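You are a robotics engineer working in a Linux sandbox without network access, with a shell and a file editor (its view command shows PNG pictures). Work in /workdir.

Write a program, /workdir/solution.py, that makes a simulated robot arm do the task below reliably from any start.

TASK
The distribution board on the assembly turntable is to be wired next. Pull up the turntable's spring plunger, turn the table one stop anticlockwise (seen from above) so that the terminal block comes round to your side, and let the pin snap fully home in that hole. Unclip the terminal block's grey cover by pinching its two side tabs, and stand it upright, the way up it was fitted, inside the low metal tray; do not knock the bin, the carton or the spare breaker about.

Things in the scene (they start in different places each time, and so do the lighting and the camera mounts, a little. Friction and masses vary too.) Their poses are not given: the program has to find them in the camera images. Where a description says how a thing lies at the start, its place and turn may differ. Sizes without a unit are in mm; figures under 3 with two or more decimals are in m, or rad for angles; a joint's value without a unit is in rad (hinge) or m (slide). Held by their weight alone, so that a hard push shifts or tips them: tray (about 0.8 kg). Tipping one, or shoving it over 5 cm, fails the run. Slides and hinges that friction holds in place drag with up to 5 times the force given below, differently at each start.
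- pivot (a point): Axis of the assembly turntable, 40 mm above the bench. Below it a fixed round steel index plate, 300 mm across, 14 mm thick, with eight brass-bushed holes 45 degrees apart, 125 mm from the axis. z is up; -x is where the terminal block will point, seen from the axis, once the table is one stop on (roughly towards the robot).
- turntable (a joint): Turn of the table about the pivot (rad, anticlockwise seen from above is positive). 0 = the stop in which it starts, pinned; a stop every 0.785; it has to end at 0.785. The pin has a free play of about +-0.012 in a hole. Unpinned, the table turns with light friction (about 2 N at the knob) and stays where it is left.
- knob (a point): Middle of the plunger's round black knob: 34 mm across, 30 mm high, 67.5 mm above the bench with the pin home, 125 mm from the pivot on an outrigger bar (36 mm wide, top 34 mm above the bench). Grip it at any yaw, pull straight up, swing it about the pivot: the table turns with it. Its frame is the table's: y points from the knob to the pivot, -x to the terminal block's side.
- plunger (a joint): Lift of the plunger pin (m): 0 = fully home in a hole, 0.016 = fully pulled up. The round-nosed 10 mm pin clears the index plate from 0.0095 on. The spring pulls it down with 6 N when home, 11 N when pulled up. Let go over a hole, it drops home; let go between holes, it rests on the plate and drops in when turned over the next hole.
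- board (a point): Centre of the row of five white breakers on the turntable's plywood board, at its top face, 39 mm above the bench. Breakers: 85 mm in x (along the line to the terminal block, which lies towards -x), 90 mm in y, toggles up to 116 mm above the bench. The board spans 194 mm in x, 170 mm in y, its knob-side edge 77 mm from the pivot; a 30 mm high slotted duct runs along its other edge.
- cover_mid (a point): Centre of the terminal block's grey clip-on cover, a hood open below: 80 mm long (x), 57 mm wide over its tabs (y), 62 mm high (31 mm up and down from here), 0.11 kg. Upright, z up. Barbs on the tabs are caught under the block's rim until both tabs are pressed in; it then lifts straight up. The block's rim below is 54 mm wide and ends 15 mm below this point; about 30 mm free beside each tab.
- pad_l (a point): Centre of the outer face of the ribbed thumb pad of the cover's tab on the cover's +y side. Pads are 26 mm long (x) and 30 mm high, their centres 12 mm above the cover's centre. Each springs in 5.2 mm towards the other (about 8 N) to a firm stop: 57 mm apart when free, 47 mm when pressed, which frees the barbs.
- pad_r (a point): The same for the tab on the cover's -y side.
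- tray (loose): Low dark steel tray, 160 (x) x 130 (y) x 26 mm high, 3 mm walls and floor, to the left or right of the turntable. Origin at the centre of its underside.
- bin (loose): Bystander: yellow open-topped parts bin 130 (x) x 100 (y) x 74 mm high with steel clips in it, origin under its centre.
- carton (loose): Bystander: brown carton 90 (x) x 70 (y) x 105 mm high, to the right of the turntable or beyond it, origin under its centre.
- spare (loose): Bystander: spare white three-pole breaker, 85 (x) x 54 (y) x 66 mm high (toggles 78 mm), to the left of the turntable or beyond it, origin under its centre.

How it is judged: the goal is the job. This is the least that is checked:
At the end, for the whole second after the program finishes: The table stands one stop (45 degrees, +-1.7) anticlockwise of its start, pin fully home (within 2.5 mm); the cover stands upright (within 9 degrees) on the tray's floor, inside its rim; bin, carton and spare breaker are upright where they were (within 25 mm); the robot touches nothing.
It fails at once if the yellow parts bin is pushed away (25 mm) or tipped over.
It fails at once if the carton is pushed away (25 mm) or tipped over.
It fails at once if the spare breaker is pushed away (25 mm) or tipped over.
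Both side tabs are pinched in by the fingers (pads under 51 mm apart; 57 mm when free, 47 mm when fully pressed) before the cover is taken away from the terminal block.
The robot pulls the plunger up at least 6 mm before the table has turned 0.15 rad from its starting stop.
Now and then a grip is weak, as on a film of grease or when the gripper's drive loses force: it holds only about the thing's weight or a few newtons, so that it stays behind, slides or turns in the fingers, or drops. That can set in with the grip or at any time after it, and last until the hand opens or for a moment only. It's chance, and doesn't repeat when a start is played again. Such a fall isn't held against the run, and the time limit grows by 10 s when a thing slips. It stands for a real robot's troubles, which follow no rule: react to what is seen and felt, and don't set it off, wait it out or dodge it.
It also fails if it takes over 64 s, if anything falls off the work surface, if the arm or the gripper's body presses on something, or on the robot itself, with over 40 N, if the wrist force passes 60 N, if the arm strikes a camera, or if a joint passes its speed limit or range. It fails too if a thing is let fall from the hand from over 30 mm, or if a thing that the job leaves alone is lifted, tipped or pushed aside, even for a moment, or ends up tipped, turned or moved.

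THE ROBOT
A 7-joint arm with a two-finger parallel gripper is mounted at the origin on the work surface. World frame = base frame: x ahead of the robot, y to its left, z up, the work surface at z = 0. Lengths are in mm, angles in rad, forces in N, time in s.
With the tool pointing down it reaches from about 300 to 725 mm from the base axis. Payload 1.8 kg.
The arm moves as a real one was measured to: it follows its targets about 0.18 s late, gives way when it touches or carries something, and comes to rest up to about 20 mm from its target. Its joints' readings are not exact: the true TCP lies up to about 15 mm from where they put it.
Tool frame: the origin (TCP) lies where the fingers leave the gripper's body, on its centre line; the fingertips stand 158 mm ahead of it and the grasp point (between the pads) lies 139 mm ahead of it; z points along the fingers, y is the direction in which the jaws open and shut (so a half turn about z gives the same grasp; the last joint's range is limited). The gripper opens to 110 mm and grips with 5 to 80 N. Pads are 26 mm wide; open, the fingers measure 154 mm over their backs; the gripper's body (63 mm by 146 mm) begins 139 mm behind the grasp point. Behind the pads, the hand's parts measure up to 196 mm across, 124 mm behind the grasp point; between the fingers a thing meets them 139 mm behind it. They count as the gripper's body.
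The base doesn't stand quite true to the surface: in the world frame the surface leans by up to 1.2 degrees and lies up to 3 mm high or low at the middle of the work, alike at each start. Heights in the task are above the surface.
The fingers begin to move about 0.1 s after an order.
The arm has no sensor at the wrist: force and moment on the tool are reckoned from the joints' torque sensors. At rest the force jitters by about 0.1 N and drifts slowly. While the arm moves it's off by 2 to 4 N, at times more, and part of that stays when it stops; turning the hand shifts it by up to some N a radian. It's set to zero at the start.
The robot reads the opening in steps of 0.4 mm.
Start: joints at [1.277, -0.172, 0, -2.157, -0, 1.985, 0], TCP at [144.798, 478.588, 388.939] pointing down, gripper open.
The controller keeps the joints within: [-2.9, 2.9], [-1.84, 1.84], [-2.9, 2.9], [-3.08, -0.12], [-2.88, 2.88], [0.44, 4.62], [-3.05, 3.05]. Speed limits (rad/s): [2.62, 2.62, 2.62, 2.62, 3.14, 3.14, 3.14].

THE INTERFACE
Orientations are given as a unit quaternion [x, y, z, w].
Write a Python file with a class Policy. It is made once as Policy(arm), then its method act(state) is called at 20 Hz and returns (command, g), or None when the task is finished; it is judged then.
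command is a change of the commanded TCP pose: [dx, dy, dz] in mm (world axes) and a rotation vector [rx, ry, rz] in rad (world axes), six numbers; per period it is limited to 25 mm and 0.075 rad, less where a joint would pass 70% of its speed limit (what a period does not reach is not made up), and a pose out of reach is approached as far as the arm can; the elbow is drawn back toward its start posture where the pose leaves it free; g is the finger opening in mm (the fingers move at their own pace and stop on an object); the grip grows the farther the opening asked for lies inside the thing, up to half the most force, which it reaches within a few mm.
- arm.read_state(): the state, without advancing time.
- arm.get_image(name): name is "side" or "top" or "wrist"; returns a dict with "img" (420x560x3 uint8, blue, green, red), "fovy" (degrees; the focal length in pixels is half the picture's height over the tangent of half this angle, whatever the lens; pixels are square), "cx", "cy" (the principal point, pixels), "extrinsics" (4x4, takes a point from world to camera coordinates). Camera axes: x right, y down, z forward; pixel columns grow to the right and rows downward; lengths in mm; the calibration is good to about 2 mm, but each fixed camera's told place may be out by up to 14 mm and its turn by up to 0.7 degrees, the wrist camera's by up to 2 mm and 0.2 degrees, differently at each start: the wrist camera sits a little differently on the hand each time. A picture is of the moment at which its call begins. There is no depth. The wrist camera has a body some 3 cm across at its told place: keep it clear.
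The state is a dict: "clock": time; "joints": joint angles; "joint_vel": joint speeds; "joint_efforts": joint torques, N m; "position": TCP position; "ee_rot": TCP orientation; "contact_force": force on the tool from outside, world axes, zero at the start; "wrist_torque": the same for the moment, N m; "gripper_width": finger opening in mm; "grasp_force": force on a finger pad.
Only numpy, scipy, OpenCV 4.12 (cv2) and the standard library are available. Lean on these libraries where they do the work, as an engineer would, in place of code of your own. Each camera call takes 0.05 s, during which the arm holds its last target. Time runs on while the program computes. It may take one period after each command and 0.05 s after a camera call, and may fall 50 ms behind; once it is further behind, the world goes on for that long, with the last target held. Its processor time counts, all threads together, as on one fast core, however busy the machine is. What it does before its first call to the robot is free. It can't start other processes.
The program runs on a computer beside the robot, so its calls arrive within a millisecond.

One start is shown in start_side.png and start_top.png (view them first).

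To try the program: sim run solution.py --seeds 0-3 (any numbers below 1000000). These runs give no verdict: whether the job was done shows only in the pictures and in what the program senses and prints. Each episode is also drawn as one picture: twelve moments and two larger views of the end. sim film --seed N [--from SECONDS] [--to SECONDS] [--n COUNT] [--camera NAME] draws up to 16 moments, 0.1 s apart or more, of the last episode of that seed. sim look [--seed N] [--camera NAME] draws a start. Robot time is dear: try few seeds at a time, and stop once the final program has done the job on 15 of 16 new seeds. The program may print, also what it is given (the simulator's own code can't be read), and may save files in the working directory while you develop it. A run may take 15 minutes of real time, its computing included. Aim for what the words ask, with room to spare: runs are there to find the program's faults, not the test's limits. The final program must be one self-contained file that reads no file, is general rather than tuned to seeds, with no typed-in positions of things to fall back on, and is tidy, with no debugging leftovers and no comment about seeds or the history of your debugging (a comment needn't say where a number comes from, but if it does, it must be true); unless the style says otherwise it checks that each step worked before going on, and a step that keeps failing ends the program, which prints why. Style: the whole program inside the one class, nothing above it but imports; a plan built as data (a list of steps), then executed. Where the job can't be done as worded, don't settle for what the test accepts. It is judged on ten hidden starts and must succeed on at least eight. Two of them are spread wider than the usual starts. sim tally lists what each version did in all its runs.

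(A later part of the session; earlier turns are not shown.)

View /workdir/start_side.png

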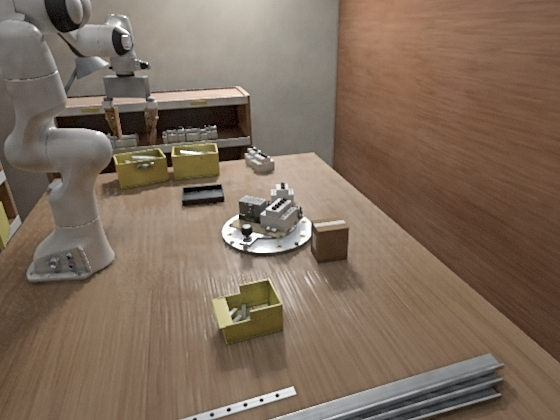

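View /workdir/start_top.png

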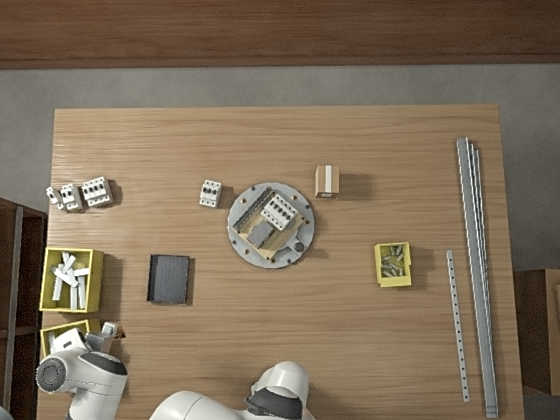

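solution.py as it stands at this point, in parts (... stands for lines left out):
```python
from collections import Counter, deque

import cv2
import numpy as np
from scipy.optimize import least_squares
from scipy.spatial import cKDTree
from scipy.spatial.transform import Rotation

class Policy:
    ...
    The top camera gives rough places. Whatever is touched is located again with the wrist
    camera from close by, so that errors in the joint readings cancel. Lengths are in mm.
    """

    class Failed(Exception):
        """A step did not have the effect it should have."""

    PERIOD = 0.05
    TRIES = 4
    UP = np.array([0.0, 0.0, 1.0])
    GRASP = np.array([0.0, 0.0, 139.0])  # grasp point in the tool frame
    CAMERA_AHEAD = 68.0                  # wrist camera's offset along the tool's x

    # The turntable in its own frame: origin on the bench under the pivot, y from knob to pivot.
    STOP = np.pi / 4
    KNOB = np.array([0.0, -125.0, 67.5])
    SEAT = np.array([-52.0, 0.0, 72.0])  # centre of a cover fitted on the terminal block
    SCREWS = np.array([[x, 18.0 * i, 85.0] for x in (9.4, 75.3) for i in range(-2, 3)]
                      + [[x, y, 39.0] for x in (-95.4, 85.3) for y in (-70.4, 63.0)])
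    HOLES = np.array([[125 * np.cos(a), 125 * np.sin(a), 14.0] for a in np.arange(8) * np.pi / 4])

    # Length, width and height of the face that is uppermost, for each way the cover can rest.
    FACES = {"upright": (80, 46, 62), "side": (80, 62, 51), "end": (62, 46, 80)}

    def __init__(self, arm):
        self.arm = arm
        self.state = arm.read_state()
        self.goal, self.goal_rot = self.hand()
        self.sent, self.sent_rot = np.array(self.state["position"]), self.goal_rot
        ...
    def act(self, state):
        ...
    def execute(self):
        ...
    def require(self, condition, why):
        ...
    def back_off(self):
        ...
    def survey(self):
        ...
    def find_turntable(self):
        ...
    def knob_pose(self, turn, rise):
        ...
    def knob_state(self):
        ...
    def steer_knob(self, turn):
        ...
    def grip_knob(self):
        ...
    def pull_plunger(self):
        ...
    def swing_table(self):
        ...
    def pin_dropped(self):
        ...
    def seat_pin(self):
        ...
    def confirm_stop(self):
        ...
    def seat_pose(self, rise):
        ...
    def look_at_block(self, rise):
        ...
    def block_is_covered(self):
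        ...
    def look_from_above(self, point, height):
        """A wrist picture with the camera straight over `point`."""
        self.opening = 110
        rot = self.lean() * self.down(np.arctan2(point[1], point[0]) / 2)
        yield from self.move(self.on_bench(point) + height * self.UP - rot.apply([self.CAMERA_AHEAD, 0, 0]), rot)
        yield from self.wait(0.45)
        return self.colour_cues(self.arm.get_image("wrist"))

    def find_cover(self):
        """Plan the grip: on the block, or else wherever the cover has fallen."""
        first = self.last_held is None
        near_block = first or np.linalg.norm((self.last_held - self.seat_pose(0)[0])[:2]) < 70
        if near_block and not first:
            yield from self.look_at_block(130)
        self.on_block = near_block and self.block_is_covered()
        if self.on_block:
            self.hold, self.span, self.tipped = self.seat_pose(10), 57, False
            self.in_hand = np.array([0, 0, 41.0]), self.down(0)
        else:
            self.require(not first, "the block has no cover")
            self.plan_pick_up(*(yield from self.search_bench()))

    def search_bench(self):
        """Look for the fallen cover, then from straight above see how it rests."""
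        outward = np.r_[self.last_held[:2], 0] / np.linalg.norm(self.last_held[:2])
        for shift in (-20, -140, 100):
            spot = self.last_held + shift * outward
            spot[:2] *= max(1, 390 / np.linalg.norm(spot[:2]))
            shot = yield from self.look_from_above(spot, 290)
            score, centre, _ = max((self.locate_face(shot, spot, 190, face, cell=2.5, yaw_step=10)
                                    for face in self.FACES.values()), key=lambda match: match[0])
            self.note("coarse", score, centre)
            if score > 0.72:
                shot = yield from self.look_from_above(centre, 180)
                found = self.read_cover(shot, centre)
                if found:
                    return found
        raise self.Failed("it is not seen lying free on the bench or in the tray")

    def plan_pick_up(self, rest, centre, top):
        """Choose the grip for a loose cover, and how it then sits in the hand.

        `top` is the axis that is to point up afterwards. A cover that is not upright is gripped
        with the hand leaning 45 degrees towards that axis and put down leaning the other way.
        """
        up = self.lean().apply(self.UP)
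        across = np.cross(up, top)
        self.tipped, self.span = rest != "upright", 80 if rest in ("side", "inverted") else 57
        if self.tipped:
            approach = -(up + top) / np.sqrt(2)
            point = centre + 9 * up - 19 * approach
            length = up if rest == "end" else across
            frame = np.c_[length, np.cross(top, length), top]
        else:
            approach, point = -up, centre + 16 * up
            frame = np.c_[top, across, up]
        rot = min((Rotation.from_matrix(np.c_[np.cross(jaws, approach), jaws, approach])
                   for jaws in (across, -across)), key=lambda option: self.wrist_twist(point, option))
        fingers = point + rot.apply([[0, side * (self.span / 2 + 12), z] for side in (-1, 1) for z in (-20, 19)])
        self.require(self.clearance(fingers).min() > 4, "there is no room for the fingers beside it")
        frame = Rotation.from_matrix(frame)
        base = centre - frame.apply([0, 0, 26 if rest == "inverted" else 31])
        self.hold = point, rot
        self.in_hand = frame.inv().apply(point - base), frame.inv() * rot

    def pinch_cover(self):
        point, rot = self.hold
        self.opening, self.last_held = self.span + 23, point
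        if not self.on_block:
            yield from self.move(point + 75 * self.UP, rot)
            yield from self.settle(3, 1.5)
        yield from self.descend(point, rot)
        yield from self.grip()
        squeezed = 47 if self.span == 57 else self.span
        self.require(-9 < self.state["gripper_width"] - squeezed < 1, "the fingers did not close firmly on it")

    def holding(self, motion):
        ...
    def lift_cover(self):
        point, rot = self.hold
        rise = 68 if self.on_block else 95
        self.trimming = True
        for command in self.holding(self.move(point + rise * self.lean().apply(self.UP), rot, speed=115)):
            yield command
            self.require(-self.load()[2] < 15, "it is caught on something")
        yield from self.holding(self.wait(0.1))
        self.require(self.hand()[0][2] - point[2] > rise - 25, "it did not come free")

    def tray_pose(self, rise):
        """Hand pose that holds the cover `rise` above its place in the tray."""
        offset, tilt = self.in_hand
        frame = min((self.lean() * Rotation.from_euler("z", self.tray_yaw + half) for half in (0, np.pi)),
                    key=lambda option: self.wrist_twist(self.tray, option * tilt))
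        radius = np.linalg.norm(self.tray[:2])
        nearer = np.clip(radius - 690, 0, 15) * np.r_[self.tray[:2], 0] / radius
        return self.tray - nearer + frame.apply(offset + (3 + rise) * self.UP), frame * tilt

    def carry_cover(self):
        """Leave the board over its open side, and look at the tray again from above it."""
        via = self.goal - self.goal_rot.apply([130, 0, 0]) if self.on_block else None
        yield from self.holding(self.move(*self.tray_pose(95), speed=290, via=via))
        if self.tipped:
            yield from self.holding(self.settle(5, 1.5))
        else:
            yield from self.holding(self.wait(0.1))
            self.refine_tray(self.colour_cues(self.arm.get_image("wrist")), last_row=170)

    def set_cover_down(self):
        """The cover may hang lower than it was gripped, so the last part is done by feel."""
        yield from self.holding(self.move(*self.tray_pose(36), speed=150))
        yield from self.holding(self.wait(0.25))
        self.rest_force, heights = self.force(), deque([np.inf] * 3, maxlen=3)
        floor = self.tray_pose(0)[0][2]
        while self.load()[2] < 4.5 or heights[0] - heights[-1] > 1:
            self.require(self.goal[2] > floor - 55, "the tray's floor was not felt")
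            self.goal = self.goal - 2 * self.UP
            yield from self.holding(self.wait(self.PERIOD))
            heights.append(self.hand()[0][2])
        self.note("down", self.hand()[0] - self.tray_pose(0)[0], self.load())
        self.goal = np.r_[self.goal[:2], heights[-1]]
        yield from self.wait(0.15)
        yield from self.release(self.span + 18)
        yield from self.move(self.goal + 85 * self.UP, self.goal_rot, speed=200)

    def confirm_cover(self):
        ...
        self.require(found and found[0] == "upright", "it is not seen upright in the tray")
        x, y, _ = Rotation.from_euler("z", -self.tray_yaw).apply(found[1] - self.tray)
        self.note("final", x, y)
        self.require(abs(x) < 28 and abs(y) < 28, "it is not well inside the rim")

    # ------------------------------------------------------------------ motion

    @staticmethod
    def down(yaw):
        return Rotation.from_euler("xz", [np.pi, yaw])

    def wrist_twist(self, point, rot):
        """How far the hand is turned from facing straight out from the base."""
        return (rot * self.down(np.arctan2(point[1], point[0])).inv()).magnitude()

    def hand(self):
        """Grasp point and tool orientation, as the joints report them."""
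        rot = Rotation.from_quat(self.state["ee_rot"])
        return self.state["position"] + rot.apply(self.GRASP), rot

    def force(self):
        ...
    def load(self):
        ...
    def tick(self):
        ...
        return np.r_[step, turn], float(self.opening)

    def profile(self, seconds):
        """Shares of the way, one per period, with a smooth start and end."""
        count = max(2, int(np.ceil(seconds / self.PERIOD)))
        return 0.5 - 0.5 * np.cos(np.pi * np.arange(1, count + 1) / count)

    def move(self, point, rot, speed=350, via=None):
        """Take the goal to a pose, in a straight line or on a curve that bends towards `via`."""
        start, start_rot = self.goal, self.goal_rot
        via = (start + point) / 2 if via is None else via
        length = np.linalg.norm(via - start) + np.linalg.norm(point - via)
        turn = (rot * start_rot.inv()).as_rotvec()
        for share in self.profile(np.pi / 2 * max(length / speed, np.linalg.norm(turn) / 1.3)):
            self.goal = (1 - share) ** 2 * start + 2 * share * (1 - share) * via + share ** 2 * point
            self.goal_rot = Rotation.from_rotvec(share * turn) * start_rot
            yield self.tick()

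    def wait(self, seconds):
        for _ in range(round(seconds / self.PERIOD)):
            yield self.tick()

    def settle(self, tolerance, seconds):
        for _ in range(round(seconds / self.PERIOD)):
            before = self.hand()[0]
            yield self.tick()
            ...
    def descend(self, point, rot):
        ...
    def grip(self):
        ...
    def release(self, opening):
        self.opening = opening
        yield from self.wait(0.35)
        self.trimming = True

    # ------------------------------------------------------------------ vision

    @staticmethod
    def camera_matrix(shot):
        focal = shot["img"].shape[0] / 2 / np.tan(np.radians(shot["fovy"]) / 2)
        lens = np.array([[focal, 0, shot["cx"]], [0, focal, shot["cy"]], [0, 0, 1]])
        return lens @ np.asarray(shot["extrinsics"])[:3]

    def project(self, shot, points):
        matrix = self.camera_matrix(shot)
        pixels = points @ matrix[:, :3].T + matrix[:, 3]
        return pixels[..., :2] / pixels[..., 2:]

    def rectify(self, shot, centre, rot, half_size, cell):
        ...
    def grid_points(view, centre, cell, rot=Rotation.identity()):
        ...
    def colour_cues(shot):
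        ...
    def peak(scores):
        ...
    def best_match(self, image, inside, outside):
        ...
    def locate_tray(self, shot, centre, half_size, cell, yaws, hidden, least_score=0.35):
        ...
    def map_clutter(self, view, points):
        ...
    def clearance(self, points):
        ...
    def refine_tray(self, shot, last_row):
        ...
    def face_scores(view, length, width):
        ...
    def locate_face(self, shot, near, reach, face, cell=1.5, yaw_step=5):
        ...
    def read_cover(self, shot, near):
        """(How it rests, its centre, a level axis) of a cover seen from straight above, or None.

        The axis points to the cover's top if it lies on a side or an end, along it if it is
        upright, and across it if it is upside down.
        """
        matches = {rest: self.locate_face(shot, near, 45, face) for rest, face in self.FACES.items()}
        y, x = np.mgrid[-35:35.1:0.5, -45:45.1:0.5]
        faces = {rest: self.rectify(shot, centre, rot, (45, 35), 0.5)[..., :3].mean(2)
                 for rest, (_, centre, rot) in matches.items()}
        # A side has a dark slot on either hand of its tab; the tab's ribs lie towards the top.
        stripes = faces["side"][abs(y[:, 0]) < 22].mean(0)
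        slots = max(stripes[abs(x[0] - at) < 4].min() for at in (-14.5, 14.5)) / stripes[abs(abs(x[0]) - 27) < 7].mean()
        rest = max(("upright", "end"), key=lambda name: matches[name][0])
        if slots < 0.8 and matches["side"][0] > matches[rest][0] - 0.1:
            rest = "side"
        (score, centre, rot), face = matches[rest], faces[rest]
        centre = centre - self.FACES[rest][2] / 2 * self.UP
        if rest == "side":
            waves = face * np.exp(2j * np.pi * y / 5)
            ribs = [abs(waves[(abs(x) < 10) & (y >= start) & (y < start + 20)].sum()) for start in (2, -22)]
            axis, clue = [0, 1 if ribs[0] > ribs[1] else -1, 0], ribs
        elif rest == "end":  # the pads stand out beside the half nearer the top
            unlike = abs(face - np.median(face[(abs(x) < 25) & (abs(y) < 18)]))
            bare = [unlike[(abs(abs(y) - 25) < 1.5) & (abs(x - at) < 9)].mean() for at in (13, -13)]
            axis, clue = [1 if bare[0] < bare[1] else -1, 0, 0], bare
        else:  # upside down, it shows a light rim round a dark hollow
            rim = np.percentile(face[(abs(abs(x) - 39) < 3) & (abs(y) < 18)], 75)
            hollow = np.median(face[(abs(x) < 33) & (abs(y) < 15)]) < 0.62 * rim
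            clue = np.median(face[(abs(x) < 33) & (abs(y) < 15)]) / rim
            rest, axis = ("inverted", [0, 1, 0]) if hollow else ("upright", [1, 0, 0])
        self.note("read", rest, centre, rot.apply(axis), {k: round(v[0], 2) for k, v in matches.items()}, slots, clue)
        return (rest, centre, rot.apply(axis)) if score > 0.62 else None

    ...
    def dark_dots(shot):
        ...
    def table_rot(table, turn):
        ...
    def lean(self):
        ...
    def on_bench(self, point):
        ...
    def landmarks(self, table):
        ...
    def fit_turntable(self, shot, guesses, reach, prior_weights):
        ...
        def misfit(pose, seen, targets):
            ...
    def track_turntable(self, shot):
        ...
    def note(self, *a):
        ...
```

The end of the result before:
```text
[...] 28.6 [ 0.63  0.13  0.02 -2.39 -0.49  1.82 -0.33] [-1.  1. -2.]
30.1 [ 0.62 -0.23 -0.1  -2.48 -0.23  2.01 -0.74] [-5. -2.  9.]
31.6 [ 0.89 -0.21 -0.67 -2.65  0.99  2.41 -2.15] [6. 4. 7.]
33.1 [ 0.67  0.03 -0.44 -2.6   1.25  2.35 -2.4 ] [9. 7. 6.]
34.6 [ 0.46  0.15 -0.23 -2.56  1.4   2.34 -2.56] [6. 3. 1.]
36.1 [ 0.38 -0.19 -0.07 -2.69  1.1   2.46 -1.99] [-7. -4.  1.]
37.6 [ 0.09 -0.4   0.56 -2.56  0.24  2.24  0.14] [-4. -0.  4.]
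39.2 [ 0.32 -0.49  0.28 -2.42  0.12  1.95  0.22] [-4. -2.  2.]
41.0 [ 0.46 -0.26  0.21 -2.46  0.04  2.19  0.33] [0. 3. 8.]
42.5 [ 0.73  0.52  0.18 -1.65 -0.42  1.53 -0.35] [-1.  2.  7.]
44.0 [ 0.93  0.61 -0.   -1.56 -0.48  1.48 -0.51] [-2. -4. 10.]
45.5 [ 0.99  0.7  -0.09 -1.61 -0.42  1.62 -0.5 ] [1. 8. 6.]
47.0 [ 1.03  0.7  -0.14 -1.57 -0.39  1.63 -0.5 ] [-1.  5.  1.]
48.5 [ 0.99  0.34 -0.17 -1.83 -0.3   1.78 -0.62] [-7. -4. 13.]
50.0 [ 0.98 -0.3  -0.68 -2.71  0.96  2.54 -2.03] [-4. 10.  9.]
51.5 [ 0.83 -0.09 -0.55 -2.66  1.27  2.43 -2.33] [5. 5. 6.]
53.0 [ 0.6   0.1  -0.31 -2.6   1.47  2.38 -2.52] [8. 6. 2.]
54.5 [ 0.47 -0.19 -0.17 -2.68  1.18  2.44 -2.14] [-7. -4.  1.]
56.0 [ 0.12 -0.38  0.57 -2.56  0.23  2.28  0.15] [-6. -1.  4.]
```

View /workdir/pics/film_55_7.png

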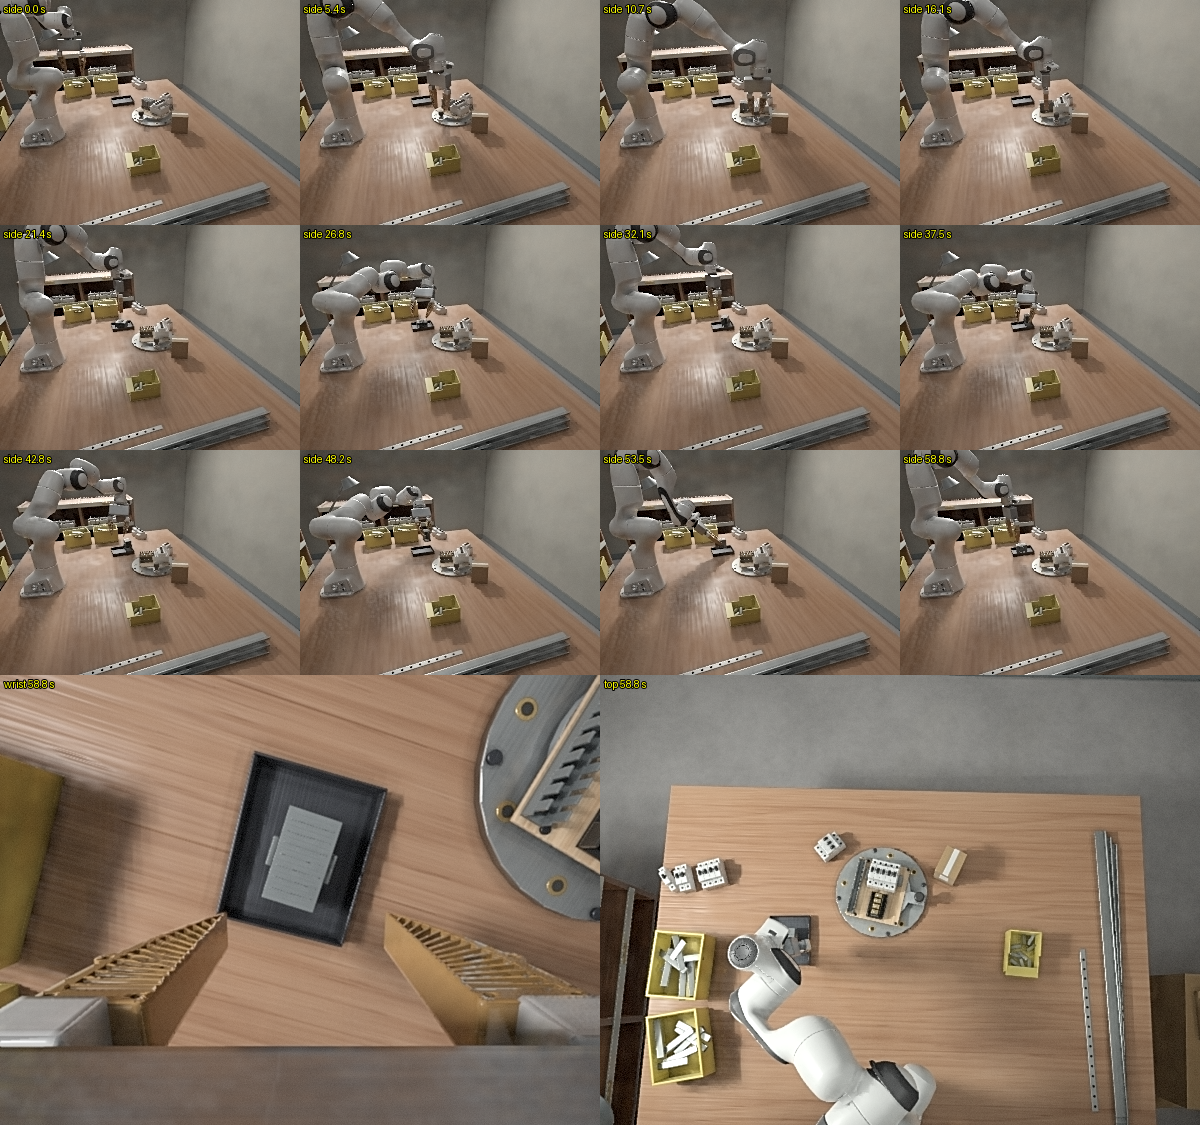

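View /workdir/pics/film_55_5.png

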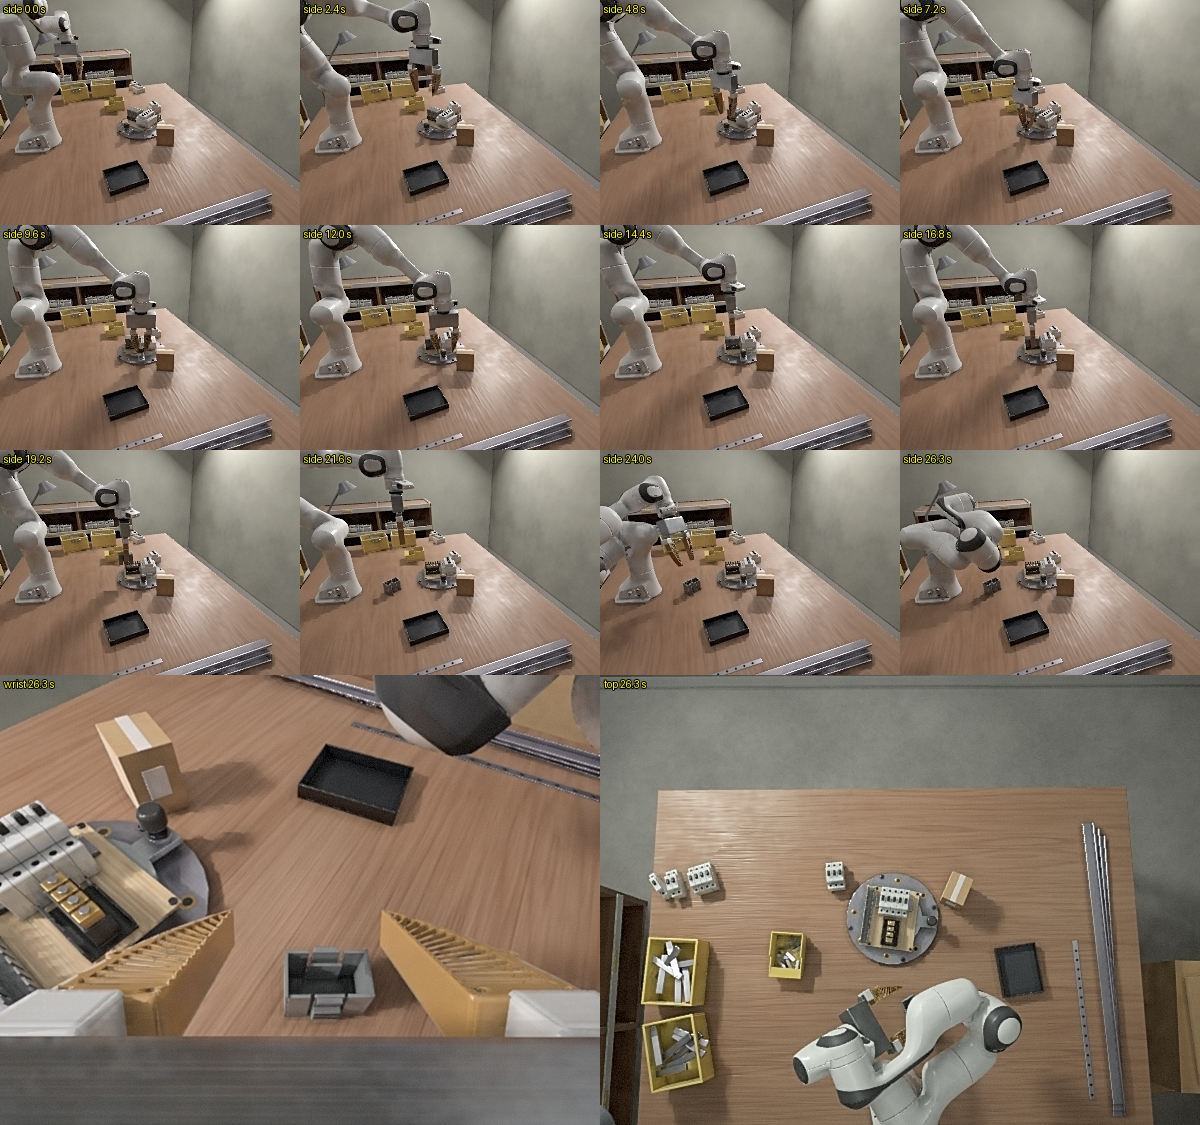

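```bash
cd /workdir; python3 - <<'E'
import numpy as np
def fk(q):
    T=np.eye(4)
    for (a,d,al),t in zip([(0,333,0),(0,0,-90),(0,316,90),(82.5,0,90),(-82.5,384,-90),(0,0,90),(88,0,90)],q):
        c,s=np.cos(np.radians(al)),np.sin(np.radians(al))
        T=T@np.array([[np.cos(t),-np.sin(t),0,a],[np.sin(t)*c,np.cos(t)*c,-s,-s*d],[np.sin(t)*s,np.cos(t)*s,c,c*d],[0,0,0,1]])
    return T[:3,3]
print(fk([1.277,-0.172,0,-2.157,0,1.985,0]), fk([0.87,1.26,-0.26,-0.51,-0.03,1,0]))
s=open('solution.py').read()
def rep(a,b):
    global s
    assert s.count(a)==1,(s.count(a),a); s=s.replace(a,b)
a=s.index("    def plan_pick_up"); b=s.index("    def pinch_cover")
s=s[:a]+'''    def plan_pick_up(self, rest, centre, axis):
        """Choose the grip for a loose cover that leaves least to do and twists the wrist least.

        A fallen cover gets a quarter turn: it is gripped with the hand leaning 45 degrees and put
        down leaning the other way. If that is out of reach, it is first laid in the tray as it is.
        """
        up = self.lean().apply(self.UP)
        across = np.cross(up, axis)
        top = {"upright": up, "inverted": -up}.get(rest, axis)
        span = 80 if rest in ("side", "inverted") else 57
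        # (what is to point up afterwards, what is to lie along the tray, height of the centre then)
        ways = [(up, across if span == 80 else axis, self.FACES[rest][2] / 2)]
        if rest == "inverted":
            ways += [(axis, across, 26), (-axis, across, 26)]
        elif rest != "upright":
            ways += [(axis, up if rest == "end" else across, 31)]
        options = []
        for (new_up, length, height), jaws, half_turn in product(ways, (across, -across), (0, np.pi)):
            approach = -(up + new_up) / np.linalg.norm(up + new_up)
            tipped = new_up @ up < 0.5
            point = centre + (9 if tipped else -3) * up - 19 * approach
            rot = Rotation.from_matrix(np.c_[np.cross(jaws, approach), jaws, approach])
            frame = Rotation.from_matrix(np.c_[length, np.cross(new_up, length), new_up]).inv()
            grip = Grip(point, rot, span, tipped, frame.apply(point - centre) + height * self.UP, frame * rot, half_turn)
            placed = self.tray_pose(grip, 0)
            new_top = (placed[1] * rot.inv()).apply(top)
            next_approach = -(up + new_top) / np.sqrt(2)
            fingers = point + rot.apply([[0, side * (span / 2 + 12), z] for side in (-1, 1) for z in (-20, 19)])
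            if (self.clearance(fingers).min() > 4 and self.reachable(point, approach)
                    and self.reachable(placed[0], placed[1].apply(self.UP))
                    and (abs(new_top @ up) > 0.5 or self.reachable(self.tray, next_approach))):
                twist = max(self.wrist_twist(point, rot), self.wrist_twist(*placed))
                options.append((twist - 10 * new_top @ up, grip))
        self.require(options, "it lies where the hand cannot take hold of it")
        return min(options, key=lambda option: option[0])[1]

'''.replace("Grip(","self.Grip(")+s[b:]
rep("from collections import Counter, deque\n","from collections import Counter, deque, namedtuple\nfrom itertools import product\n")
rep('''    PERIOD = 0.05
''','''    # A grip on the cover: hand pose, width between the fingers, whether the hand leans, the hand's pose
    # relative to the spot where the cover is put down, and which way round it goes into the tray.
    Grip = namedtuple("Grip", "point rot span tipped offset tilt half_turn")

    PERIOD = 0.05
''')
rep('''            self.hold, self.span, self.tipped = self.seat_pose(10), 57, False
            self.in_hand = np.array([0, 0, 41.0]), self.down(0)
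''','''            self.hold = self.Grip(*self.seat_pose(10), 57, False, 41 * self.UP, self.down(0), 0)
''')
rep("            self.plan_pick_up(*(y","            self.hold = self.plan_pick_up(*(y")
rep('''        point, rot = self.hold
        self.opening, self.last_held = self.span + 23, point
        if not self.on_block:
            yield from self.move(point + 75 * self.UP, rot)
            yield from self.settle(3, 1.5)
''','''        point, rot, span = self.hold[:3]
        self.opening, self.last_held = span + 23, point
        if not self.on_block:
            yield from self.move(point + 95 * self.UP, rot)
            yield from self.settle(4, 1.5)
''')
rep('''        squeezed = 47 if self.span == 57 else self.span
        self.require(-9 < self.state["gripper_width"] - squeezed < 1, "the fingers did not close firmly on it")
''','''        # Under load the opening reads about 4 mm less than the thing is wide.
        squeezed = 47 if span == 57 else span
        self.require(-9 < self.state["gripper_width"] - squeezed < 1 and self.state["grasp_force"] > 25,
                     "the fingers did not close firmly on it")
''')
rep('''        point, rot = self.hold
        rise = 68 if self.on_block else 95
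        self.trimming = True
''','''        point, rot = self.hold[:2]
        rise = 68 if self.on_block else 95
        self.trimming, squeeze = True, deque([np.inf], maxlen=3)
''')
rep('''"it is caught on something")
''','''"it is caught on something")
            squeeze.append(self.state["grasp_force"])
            self.require(max(squeeze) > 28 or self.hand()[0][2] - point[2] > 8, "the grip has gone weak")
''')
a=s.index("    def tray_pose"); b=s.index("    def carry_cover")
s=s[:a]+'''    def tray_pose(self, grip, rise):
        """Hand pose that holds the cover `rise` above the middle of the tray's floor."""
        frame = self.lean() * Rotation.from_euler("z", self.tray_yaw + grip.half_turn)
        radius = np.linalg.norm(self.tray[:2])
        nearer = np.clip(radius - 690, 0, 15) * np.r_[self.tray[:2], 0] / radius  # eases a long reach
        return self.tray - nearer + frame.apply(grip.offset + (3 + rise) * self.UP), frame * grip.tilt

'''+s[b:]
for r in ('95','36','0'): s=s.replace(f"self.tray_pose({r})",f"self.tray_pose(self.hold, {r})")
rep("if self.tipped:","if self.hold.tipped:")
rep("self.release(self.span + 18)","self.release(self.hold.span + 18)")
rep('''    FACES = {"upright": (80, 46, 62), "side": (80, 62, 51), "end": (62, 46, 80)}''','''    FACES = {"upright": (80, 46, 62), "inverted": (80, 46, 62), "side": (80, 62, 51), "end": (62, 46, 80)}''')
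rep("for face in self.FACES.values()), key","for face in set(self.FACES.values())), key")
rep("matches = {rest: self.locate_face(shot, near, 45, face) for rest, face in self.FACES.items()}",'matches = {rest: self.locate_face(shot, near, 45, self.FACES[rest]) for rest in ("upright", "side", "end")}')
rep('''    def wrist_twist(''','''    @staticmethod
    def reachable(point, approach):
        """Whether the wrist, well behind the fingers, is neither too near the base nor too far out."""
        wrist = point - 330 * approach
        return 280 < np.linalg.norm(wrist[:2]) < 760 and np.linalg.norm(point[:2]) > 220

    def wrist_twist(''')
a=s.index("    def move(self"); b=s.index("    def wait(")
s=s[:a]+'''    def move(self, point, rot, speed=350, via=None):
        """Take the goal to a pose, in a straight line or on a curve that bends towards `via`."""
        start = self.goal
        via = (start + point) / 2 if via is None else via
        length = np.linalg.norm(via - start) + np.linalg.norm(point - via)
        # Turns are measured from facing forwards, so the wrist never goes round through its limit.
        forwards = self.down(0)
        first, last = ((end * forwards.inv()).as_rotvec() for end in (self.goal_rot, rot))
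        for share in self.profile(np.pi / 2 * max(length / speed, np.linalg.norm((last - first) / [0.7, 0.7, 1.3]))):
            self.goal = (1 - share) ** 2 * start + 2 * share * (1 - share) * via + share ** 2 * point
            self.goal_rot = Rotation.from_rotvec(first + share * (last - first)) * forwards
            yield self.tick()

'''+s[b:]
rep('''        yield from self.move(self.on_bench(point) + height * self.UP - rot.apply([self.CAMERA_AHEAD, 0, 0]), rot)
''','''        place = self.on_bench(point) + height * self.UP - rot.apply([self.CAMERA_AHEAD, 0, 0])
        radius = np.linalg.norm(place[:2])
        place[:2] *= np.clip(radius, 250, 670) / radius
        yield from self.move(place, rot)
''')
rep('''            spot[:2] *= max(1, 390 / np.linalg.norm(spot[:2]))
''','')
open('solution.py','w').write(s)
E
. fn.sh; mkinj "SKIP=False;COVER=True;DELAY={'646f8a':(2.1,58,.5),'c0b97e':(2.7,58,.5),'7e672c':(2.55,58,.5),'533c61':(1.5,58,.5)}"
sim run inj.py --seeds 5,7,9,10 | tee out.txt | sed 's/np.float64//g' | grep -v -e ' fit ' -e swung -e seated -e printed
mkinj "SKIP=False;COVER=False;DELAY={'c62055':(1.0,35,9),'c6cebc':(2.0,35,3),'f2cc80':(2.9,35,3)}"
sim run inj.py --seeds 0-2 | tee out2.txt | sed 's/np.float64//g' | grep -v  -e printed
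```

```text
[144.77346296 478.5078847  579.43588714] [557.56166516 548.88350271 303.89871969]
seed 5: stopped at 64.00 s: out of time (64.0 s, 0.72 s of it while the program computed)
  peaks (forces smoothed over 0.04 s; joint_speed as a share of its limit): {'wrist_N': 21.03, 'joint_speed': 0.71}
      0.1 tray 0.7835373878479004 [-152 -396    0] 0.10471975511965978
      15.0 covered 1.0
    inject at 19.0833
    19.8 s: could not carry the cover: it slipped out of the fingers.
      21.6 coarse 0.9849309325218201 [231.875 -72.414  61.726]
      22.9 read inverted [231.362 -71.004  30.696] [-0.342  0.94  -0.02 ] {'upright': 0.98, 'side': 0.59, 'end': 0.86} 0.83822995 0.3263984
      37.0 down [ 2.    -4.567  4.414] [-2.07   1.218  6.404]
      40.9 tray 0.7895998358726501 [-8  0  0] 0.10471975511965978
      40.9 read side [ 358.611 -430.56    32.929] [ 0.087 -0.996  0.018] {'upright': 0.71, 'side': 0.97, 'end': 0.96} 0.3554563 [(4238.630447627634), (12722.915238824466)]
    40.9 s: could not confirm the cover: it is not seen upright in the tray.
      42.8 coarse 0.9984660148620605 [ 368.399 -429.324   87.529]
      44.0 read side [ 358.07  -431.734   32.942] [ 0.087 -0.996  0.018] {'upright': 0.73, 'side': 0.98, 'end': 0.94} 0.37132332 [(4227.272649830767), (10480.011325008889)]
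      49.8 tray 0.17410144209861755 [-4 -2  0] 0.15707963267948966
      52.3 down [ 0.753 -1.635 -7.362] [-2.018  0.518  8.619]
      55.2 tray 0.8130686283111572 [4 2 0] 0.10471975511965977
      55.2 read side [ 348.39  -413.771   32.515] [ 0.174 -0.985  0.019] {'upright': 0.74, 'side': 0.93, 'end': 0.76} 0.402995 [(3839.541580196224), (12707.89045444602)]
    55.2 s: could not confirm the cover: it is not seen upright in the tray.
      57.0 coarse 0.9889160394668579 [ 343.996 -416.45    58.006]
      58.2 read side [ 348.167 -414.191   32.519] [ 0.174 -0.985  0.019] {'upright': 0.72, 'side': 0.93, 'end': 0.73} 0.39493284 [(4374.394873236611), (12018.588685394358)]
seed 7: stopped at 64.00 s: out of time (64.0 s, 0.58 s of it while the program computed)
  peaks (forces smoothed over 0.04 s; joint_speed as a share of its limit): {'wrist_N': 19.95, 'joint_speed': 0.7}
      0.1 tray 0.7947515249252319 [-48 352   0] 0.0
      15.0 covered 1.0
    inject at 19.708299999999998
      20.4 tray 0.38481977581977844 [ 4 14  0] 0.0
    20.5 s: could not set the cover down: it slipped out of the fingers.
      22.4 coarse 0.9626153707504272 [451.544 378.175  57.595]
      23.6 read inverted [448.032 372.459  26.641] [ 0.087  0.996 -0.017] {'upright': 0.94, 'side': 0.84, 'end': 0.84} 1.1759504 0.3410037
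      36.8 down [0.935 2.241 0.196] [-1.221 -0.229  4.987]
      41.4 tray 0.8894335627555847 [0 0 0] 0.0
      41.4 read side [472.853 356.91   21.846] [ 0.     1.    -0.018] {'upright': 0.72, 'side': 0.99, 'end': 0.79} 0.5976448 [(8566.08795849008), (2743.1169205397637)]
    41.4 s: could not confirm the cover: it is not seen upright in the tray.
      43.3 coarse 1.0 [473.866 355.281  47.393]
      44.4 read side [472.367 356.78   21.84 ] [ 0.     1.    -0.018] {'upright': 0.74, 'side': 0.99, 'end': 0.79} 0.572626 [(6733.799019878572), (3015.5518586451635)]
      50.4 tray 0.33438974618911743 [0 0 0] 0.0
      53.1 down [ 0.052  1.973 -8.747] [-2.164 -0.126 10.699]
      56.3 tray 0.8547670245170593 [0 0 0] 0.0
      56.3 read side [465.354 359.908  21.664] [ 0.     1.    -0.018] {'upright': 0.68, 'side': 0.99, 'end': 0.71} 0.56292695 [(8081.956935311304), (2625.7728954066)]
    56.3 s: could not confirm the cover: it is not seen upright in the tray.
      58.2 coarse 0.9999381303787231 [468.33  356.976  47.269]
      59.3 read side [465.331 359.975  21.663] [ 0.     1.    -0.018] {'upright': 0.74, 'side': 0.99, 'end': 0.68} 0.5643339 [(6391.573242823282), (2699.838001973573)]
seed 9: stopped at 64.00 s: out of time (64.0 s, 0.47 s of it while the program computed)
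  peaks (forces smoothed over 0.04 s; joint_speed as a share of its limit): {'wrist_N': 18.91, 'joint_speed': 0.71}
      0.1 tray 0.7965698838233948 [ -40 -352    0] 0.10471975511965978
      15.1 covered 1.0
    inject at 19.6
    20.3 s: could not carry the cover: it slipped out of the fingers.
      22.2 coarse 0.9127606749534607 [ 420.496 -395.322   62.09 ]
      23.4 read inverted [ 424.668 -393.063   42.089] [-0.173  0.984 -0.027] {'upright': 0.89, 'side': 0.8, 'end': 0.83} 1.0564468 0.49225342
      28.8 tray 0.20314806699752808 [-10   6   0] 0.10471975511965978
      31.1 down [-1.722  1.65  -3.042] [-1.946  3.398  9.798]
      34.1 tray 0.6207436323165894 [ 0 -2  0] 0.10471975511965978
      34.1 read inverted [ 439.942 -363.756   41.556] [ 0.     1.    -0.025] {'upright': 0.91, 'side': 0.7, 'end': 0.83} 1.0473757 0.49073875
    34.1 s: could not confirm the cover: it is not seen upright in the tray.
      36.0 coarse 0.8551437854766846 [ 439.106 -368.145   72.655]
      37.1 read inverted [ 439.948 -360.545   41.475] [-0.087  0.996 -0.026] {'upright': 0.93, 'side': 0.69, 'end': 0.82} 1.0498976 0.48325956
      50.7 down [-0.939 -0.481 -4.624] [-1.128  1.937  4.631]
      54.6 tray 0.6505445837974548 [0 0 0] 0.10471975511965978
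      54.6 read side [ 443.279 -389.429   36.743] [ 0.087 -0.996  0.026] {'upright': 0.73, 'side': 0.94, 'end': 0.94} 0.4144762 [(3879.478668227048), (12050.05368680212)]
    54.6 s: could not confirm the cover: it is not seen upright in the tray.
      56.4 coarse 0.9902482032775879 [ 452.349 -388.007   91.326]
      57.5 read side [ 443.515 -390.287   36.767] [ 0.087 -0.996  0.026] {'upright': 0.7, 'side': 0.94, 'end': 0.94} 0.4379938 [(3578.977909772043), (11308.790254377052)]
      63.4 tray 0.16406317055225372 [2 2 0] 0.10471975511965978
seed 10: ran (54.35 s, 0.45 s of it while the program computed)
  peaks (forces smoothed over 0.04 s; joint_speed as a share of its limit): {'wrist_N': 20.53, 'joint_speed': 0.64}
      0.1 tray 0.7460054755210876 [-108  412    0] 0.20943951023931956
      14.9 covered 1.0
    inject at 18.3917
    19.1 s: could not carry the cover: it slipped out of the fingers.
      21.1 covered 0.17151053
      22.3 coarse 0.8815920352935791 [381.746 134.226  75.581]
      23.7 read side [362.512 147.595  20.492] [-0.087  0.996 -0.019] {'upright': 0.61, 'side': 0.96, 'end': 0.49} 0.58357394 [(9361.076656996958), (1261.867504579131)]
    29.3 s: could not pinch the cover: the fingers did not close firmly on it.
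      33.9 coarse 0.9817017912864685 [367.668 145.714  46.12 ]
      35.0 read side [364.419 148.44   20.512] [-0.087  0.996 -0.019] {'upright': 0.62, 'side': 0.97, 'end': 0.51} 0.54855865 [(8128.096117586439), (2009.273049561099)]
      48.7 down [-1.022  1.708  3.954] [-0.207 -2.386  5.008]
      52.9 tray 0.872343897819519 [ 4 14  0] 0.15707963267948966
      52.9 read upright [407.267 391.108  22.524] [0.985 0.174 0.015] {'upright': 0.89, 'side': 0.64, 'end': 0.56} 1.0027424 0.95086205
      52.9 final 0.2334728175162703 -13.495133004921167
    Done in 52.9 s.
    key 533c61
seed 5 drawn, picture: /workdir/pics/film_59_5.png
seed 7 drawn, picture: /workdir/pics/film_59_7.png
seed 9 drawn, picture: /workdir/pics/film_59_9.png
seed 10 drawn, picture: /workdir/pics/film_59_10.png
4 run
seed 0: ran (36.13 s, 0.28 s of it while the program computed)
  peaks (forces smoothed over 0.04 s; joint_speed as a share of its limit): {'wrist_N': 21.26, 'joint_speed': 0.47}
      0.1 tray 0.8074043393135071 [  -8 -316    0] -0.10471975511965978
      3.1 fit [638.442 -17.349   3.473  -0.015  -0.019  -1.181   0.001] 13 5
      4.8 fit [638.094 -12.924   4.239  -0.014  -0.021  -1.177   0.002] 12 3
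    inject at 7.45
    7.8 s: could not pull the plunger: the knob slipped out of the fingers.
      9.8 fit [638.1   -13.064   4.409  -0.014  -0.021  -1.178   0.009] 12 3
    12.6 s: could not pull the plunger: the knob slipped out of the fingers.
      14.5 fit [638.119 -13.038   4.504  -0.014  -0.021  -1.178   0.014] 12 3
      19.9 swung ((0.7754984303613015), (12.408127838766788)) [ -7.932   6.562 -14.59 ] 16.694162621112934
      20.6 seated 0 17.8118695676067 ((0.7891433281029094), (-4.657816948106067)) [-8.29   5.953  0.746]
      24.4 fit [638.225 -12.378   5.394  -0.016  -0.015  -1.178   0.797] 12 3
      24.4 covered 1.0
      30.6 tray 0.3378651738166809 [-4  2  0] -0.10471975511965978
      32.7 down [-1.589  3.33   3.605] [-1.656 -0.75   9.693]
      34.7 tray 0.7992041110992432 [0 2 0] -0.15707963267948966
      34.7 read upright [ 481.828 -330.452   38.939] [ 0.996 -0.087  0.017] {'upright': 0.97, 'side': 0.53, 'end': 0.56} 1.3621666 0.96045524
      34.7 final -4.383924304096226 -1.810601761705654
    Done in 34.7 s.
    key c62055
seed 1: ran (37.69 s, 0.29 s of it while the program computed)
  peaks (forces smoothed over 0.04 s; joint_speed as a share of its limit): {'wrist_N': 22.05, 'joint_speed': 0.47}
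      0.1 tray 0.8336847424507141 [-184  416    0] 0.0
      2.4 fit [496.911  91.69    1.954  -0.012  -0.015  -0.391  -0.001] 12 5
      4.3 fit [494.389  92.556   0.29   -0.015  -0.015  -0.386  -0.002] 12 3
    inject at 8.2
    8.6 s: could not swing the table: the knob slipped in the fingers.
      10.8 fit [494.459  91.614   0.212  -0.018  -0.016  -0.386   0.205] 10 3
      16.2 swung ((0.7738244266099354), (5.50299737515536)) [-10.325  -3.428 -15.698] 38.45041296019407
      17.0 seated 0 16.46009256625593 ((0.7965209562059583), (-10.947692999622753)) [-8.574 -2.611 -1.993]
      20.9 fit [495.115  94.352   2.444  -0.019  -0.014  -0.386   0.786] 11 3
      20.9 covered 1.0
    23.0 s: could not lift the cover: the grip has gone weak.
      25.4 fit [495.841  93.014   2.238  -0.02   -0.015  -0.386   0.788] 12 3
      25.4 covered 1.0
      31.9 tray 0.37740200757980347 [6 8 0] 0.0
      34.0 down [0.594 1.706 5.01 ] [-0.323 -1.504  5.766]
      36.2 tray 0.8299930095672607 [0 2 0] 0.0
      36.2 read upright [344.411 393.69   25.029] [1.    0.    0.015] {'upright': 0.91, 'side': 0.63, 'end': 0.73} 0.9562721 0.94626397
      36.2 final 1.499838743420412 0.00021898438393463948
    Done in 36.2 s.
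    key c6cebc
seed 2: ran (35.32 s, 0.27 s of it while the program computed)
  peaks (forces smoothed over 0.04 s; joint_speed as a share of its limit): {'wrist_N': 26.06, 'joint_speed': 0.47}
      0.1 tray 0.858918309211731 [  56 -308    0] 0.0
      3.1 fit [664.247  -7.259   3.255  -0.02   -0.019  -1.121  -0.   ] 13 5
      4.9 fit [663.539  -2.647   3.891  -0.018  -0.021  -1.116   0.001] 12 3
    inject at 9.941699999999999
    10.3 s: could not swing the table: the knob slipped in the fingers.
      12.5 fit [664.157  -3.996   2.43   -0.02   -0.017  -1.116   0.66 ] 12 3
      18.8 swung ((0.7730224714329491), (7.320314165423838)) [ -9.933   3.266 -20.675] 28.145366073460174
      19.6 seated 0 17.121081457895848 ((0.7830263980033033), (-9.80076729247201)) [-13.829   3.745   2.736]
      23.8 fit [663.319  -1.747   4.73   -0.021  -0.016  -1.117   0.798] 12 3
      23.8 covered 1.0
      29.5 tray 0.335902601480484 [-6 10  0] 0.05235987755982989
      31.8 down [-2.565  2.689 -5.352] [0.306 1.258 4.73 ]
      33.9 tray 0.816912055015564 [0 0 0] 0.05235987755982989
      33.9 read upright [ 532.27  -321.783   40.375] [0.996 0.087 0.014] {'upright': 0.96, 'side': 0.53, 'end': 0.53} 0.99202454 0.95608455
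      33.9 final -5.995724381226343 -0.21031360235267862
    Done in 33.9 s.
    key f2cc80
seed 0 drawn, picture: /workdir/pics/film_62_0.png
seed 1 drawn, picture: /workdir/pics/film_62_1.png
seed 2 drawn, picture: /workdir/pics/film_62_2.png
3 run
```

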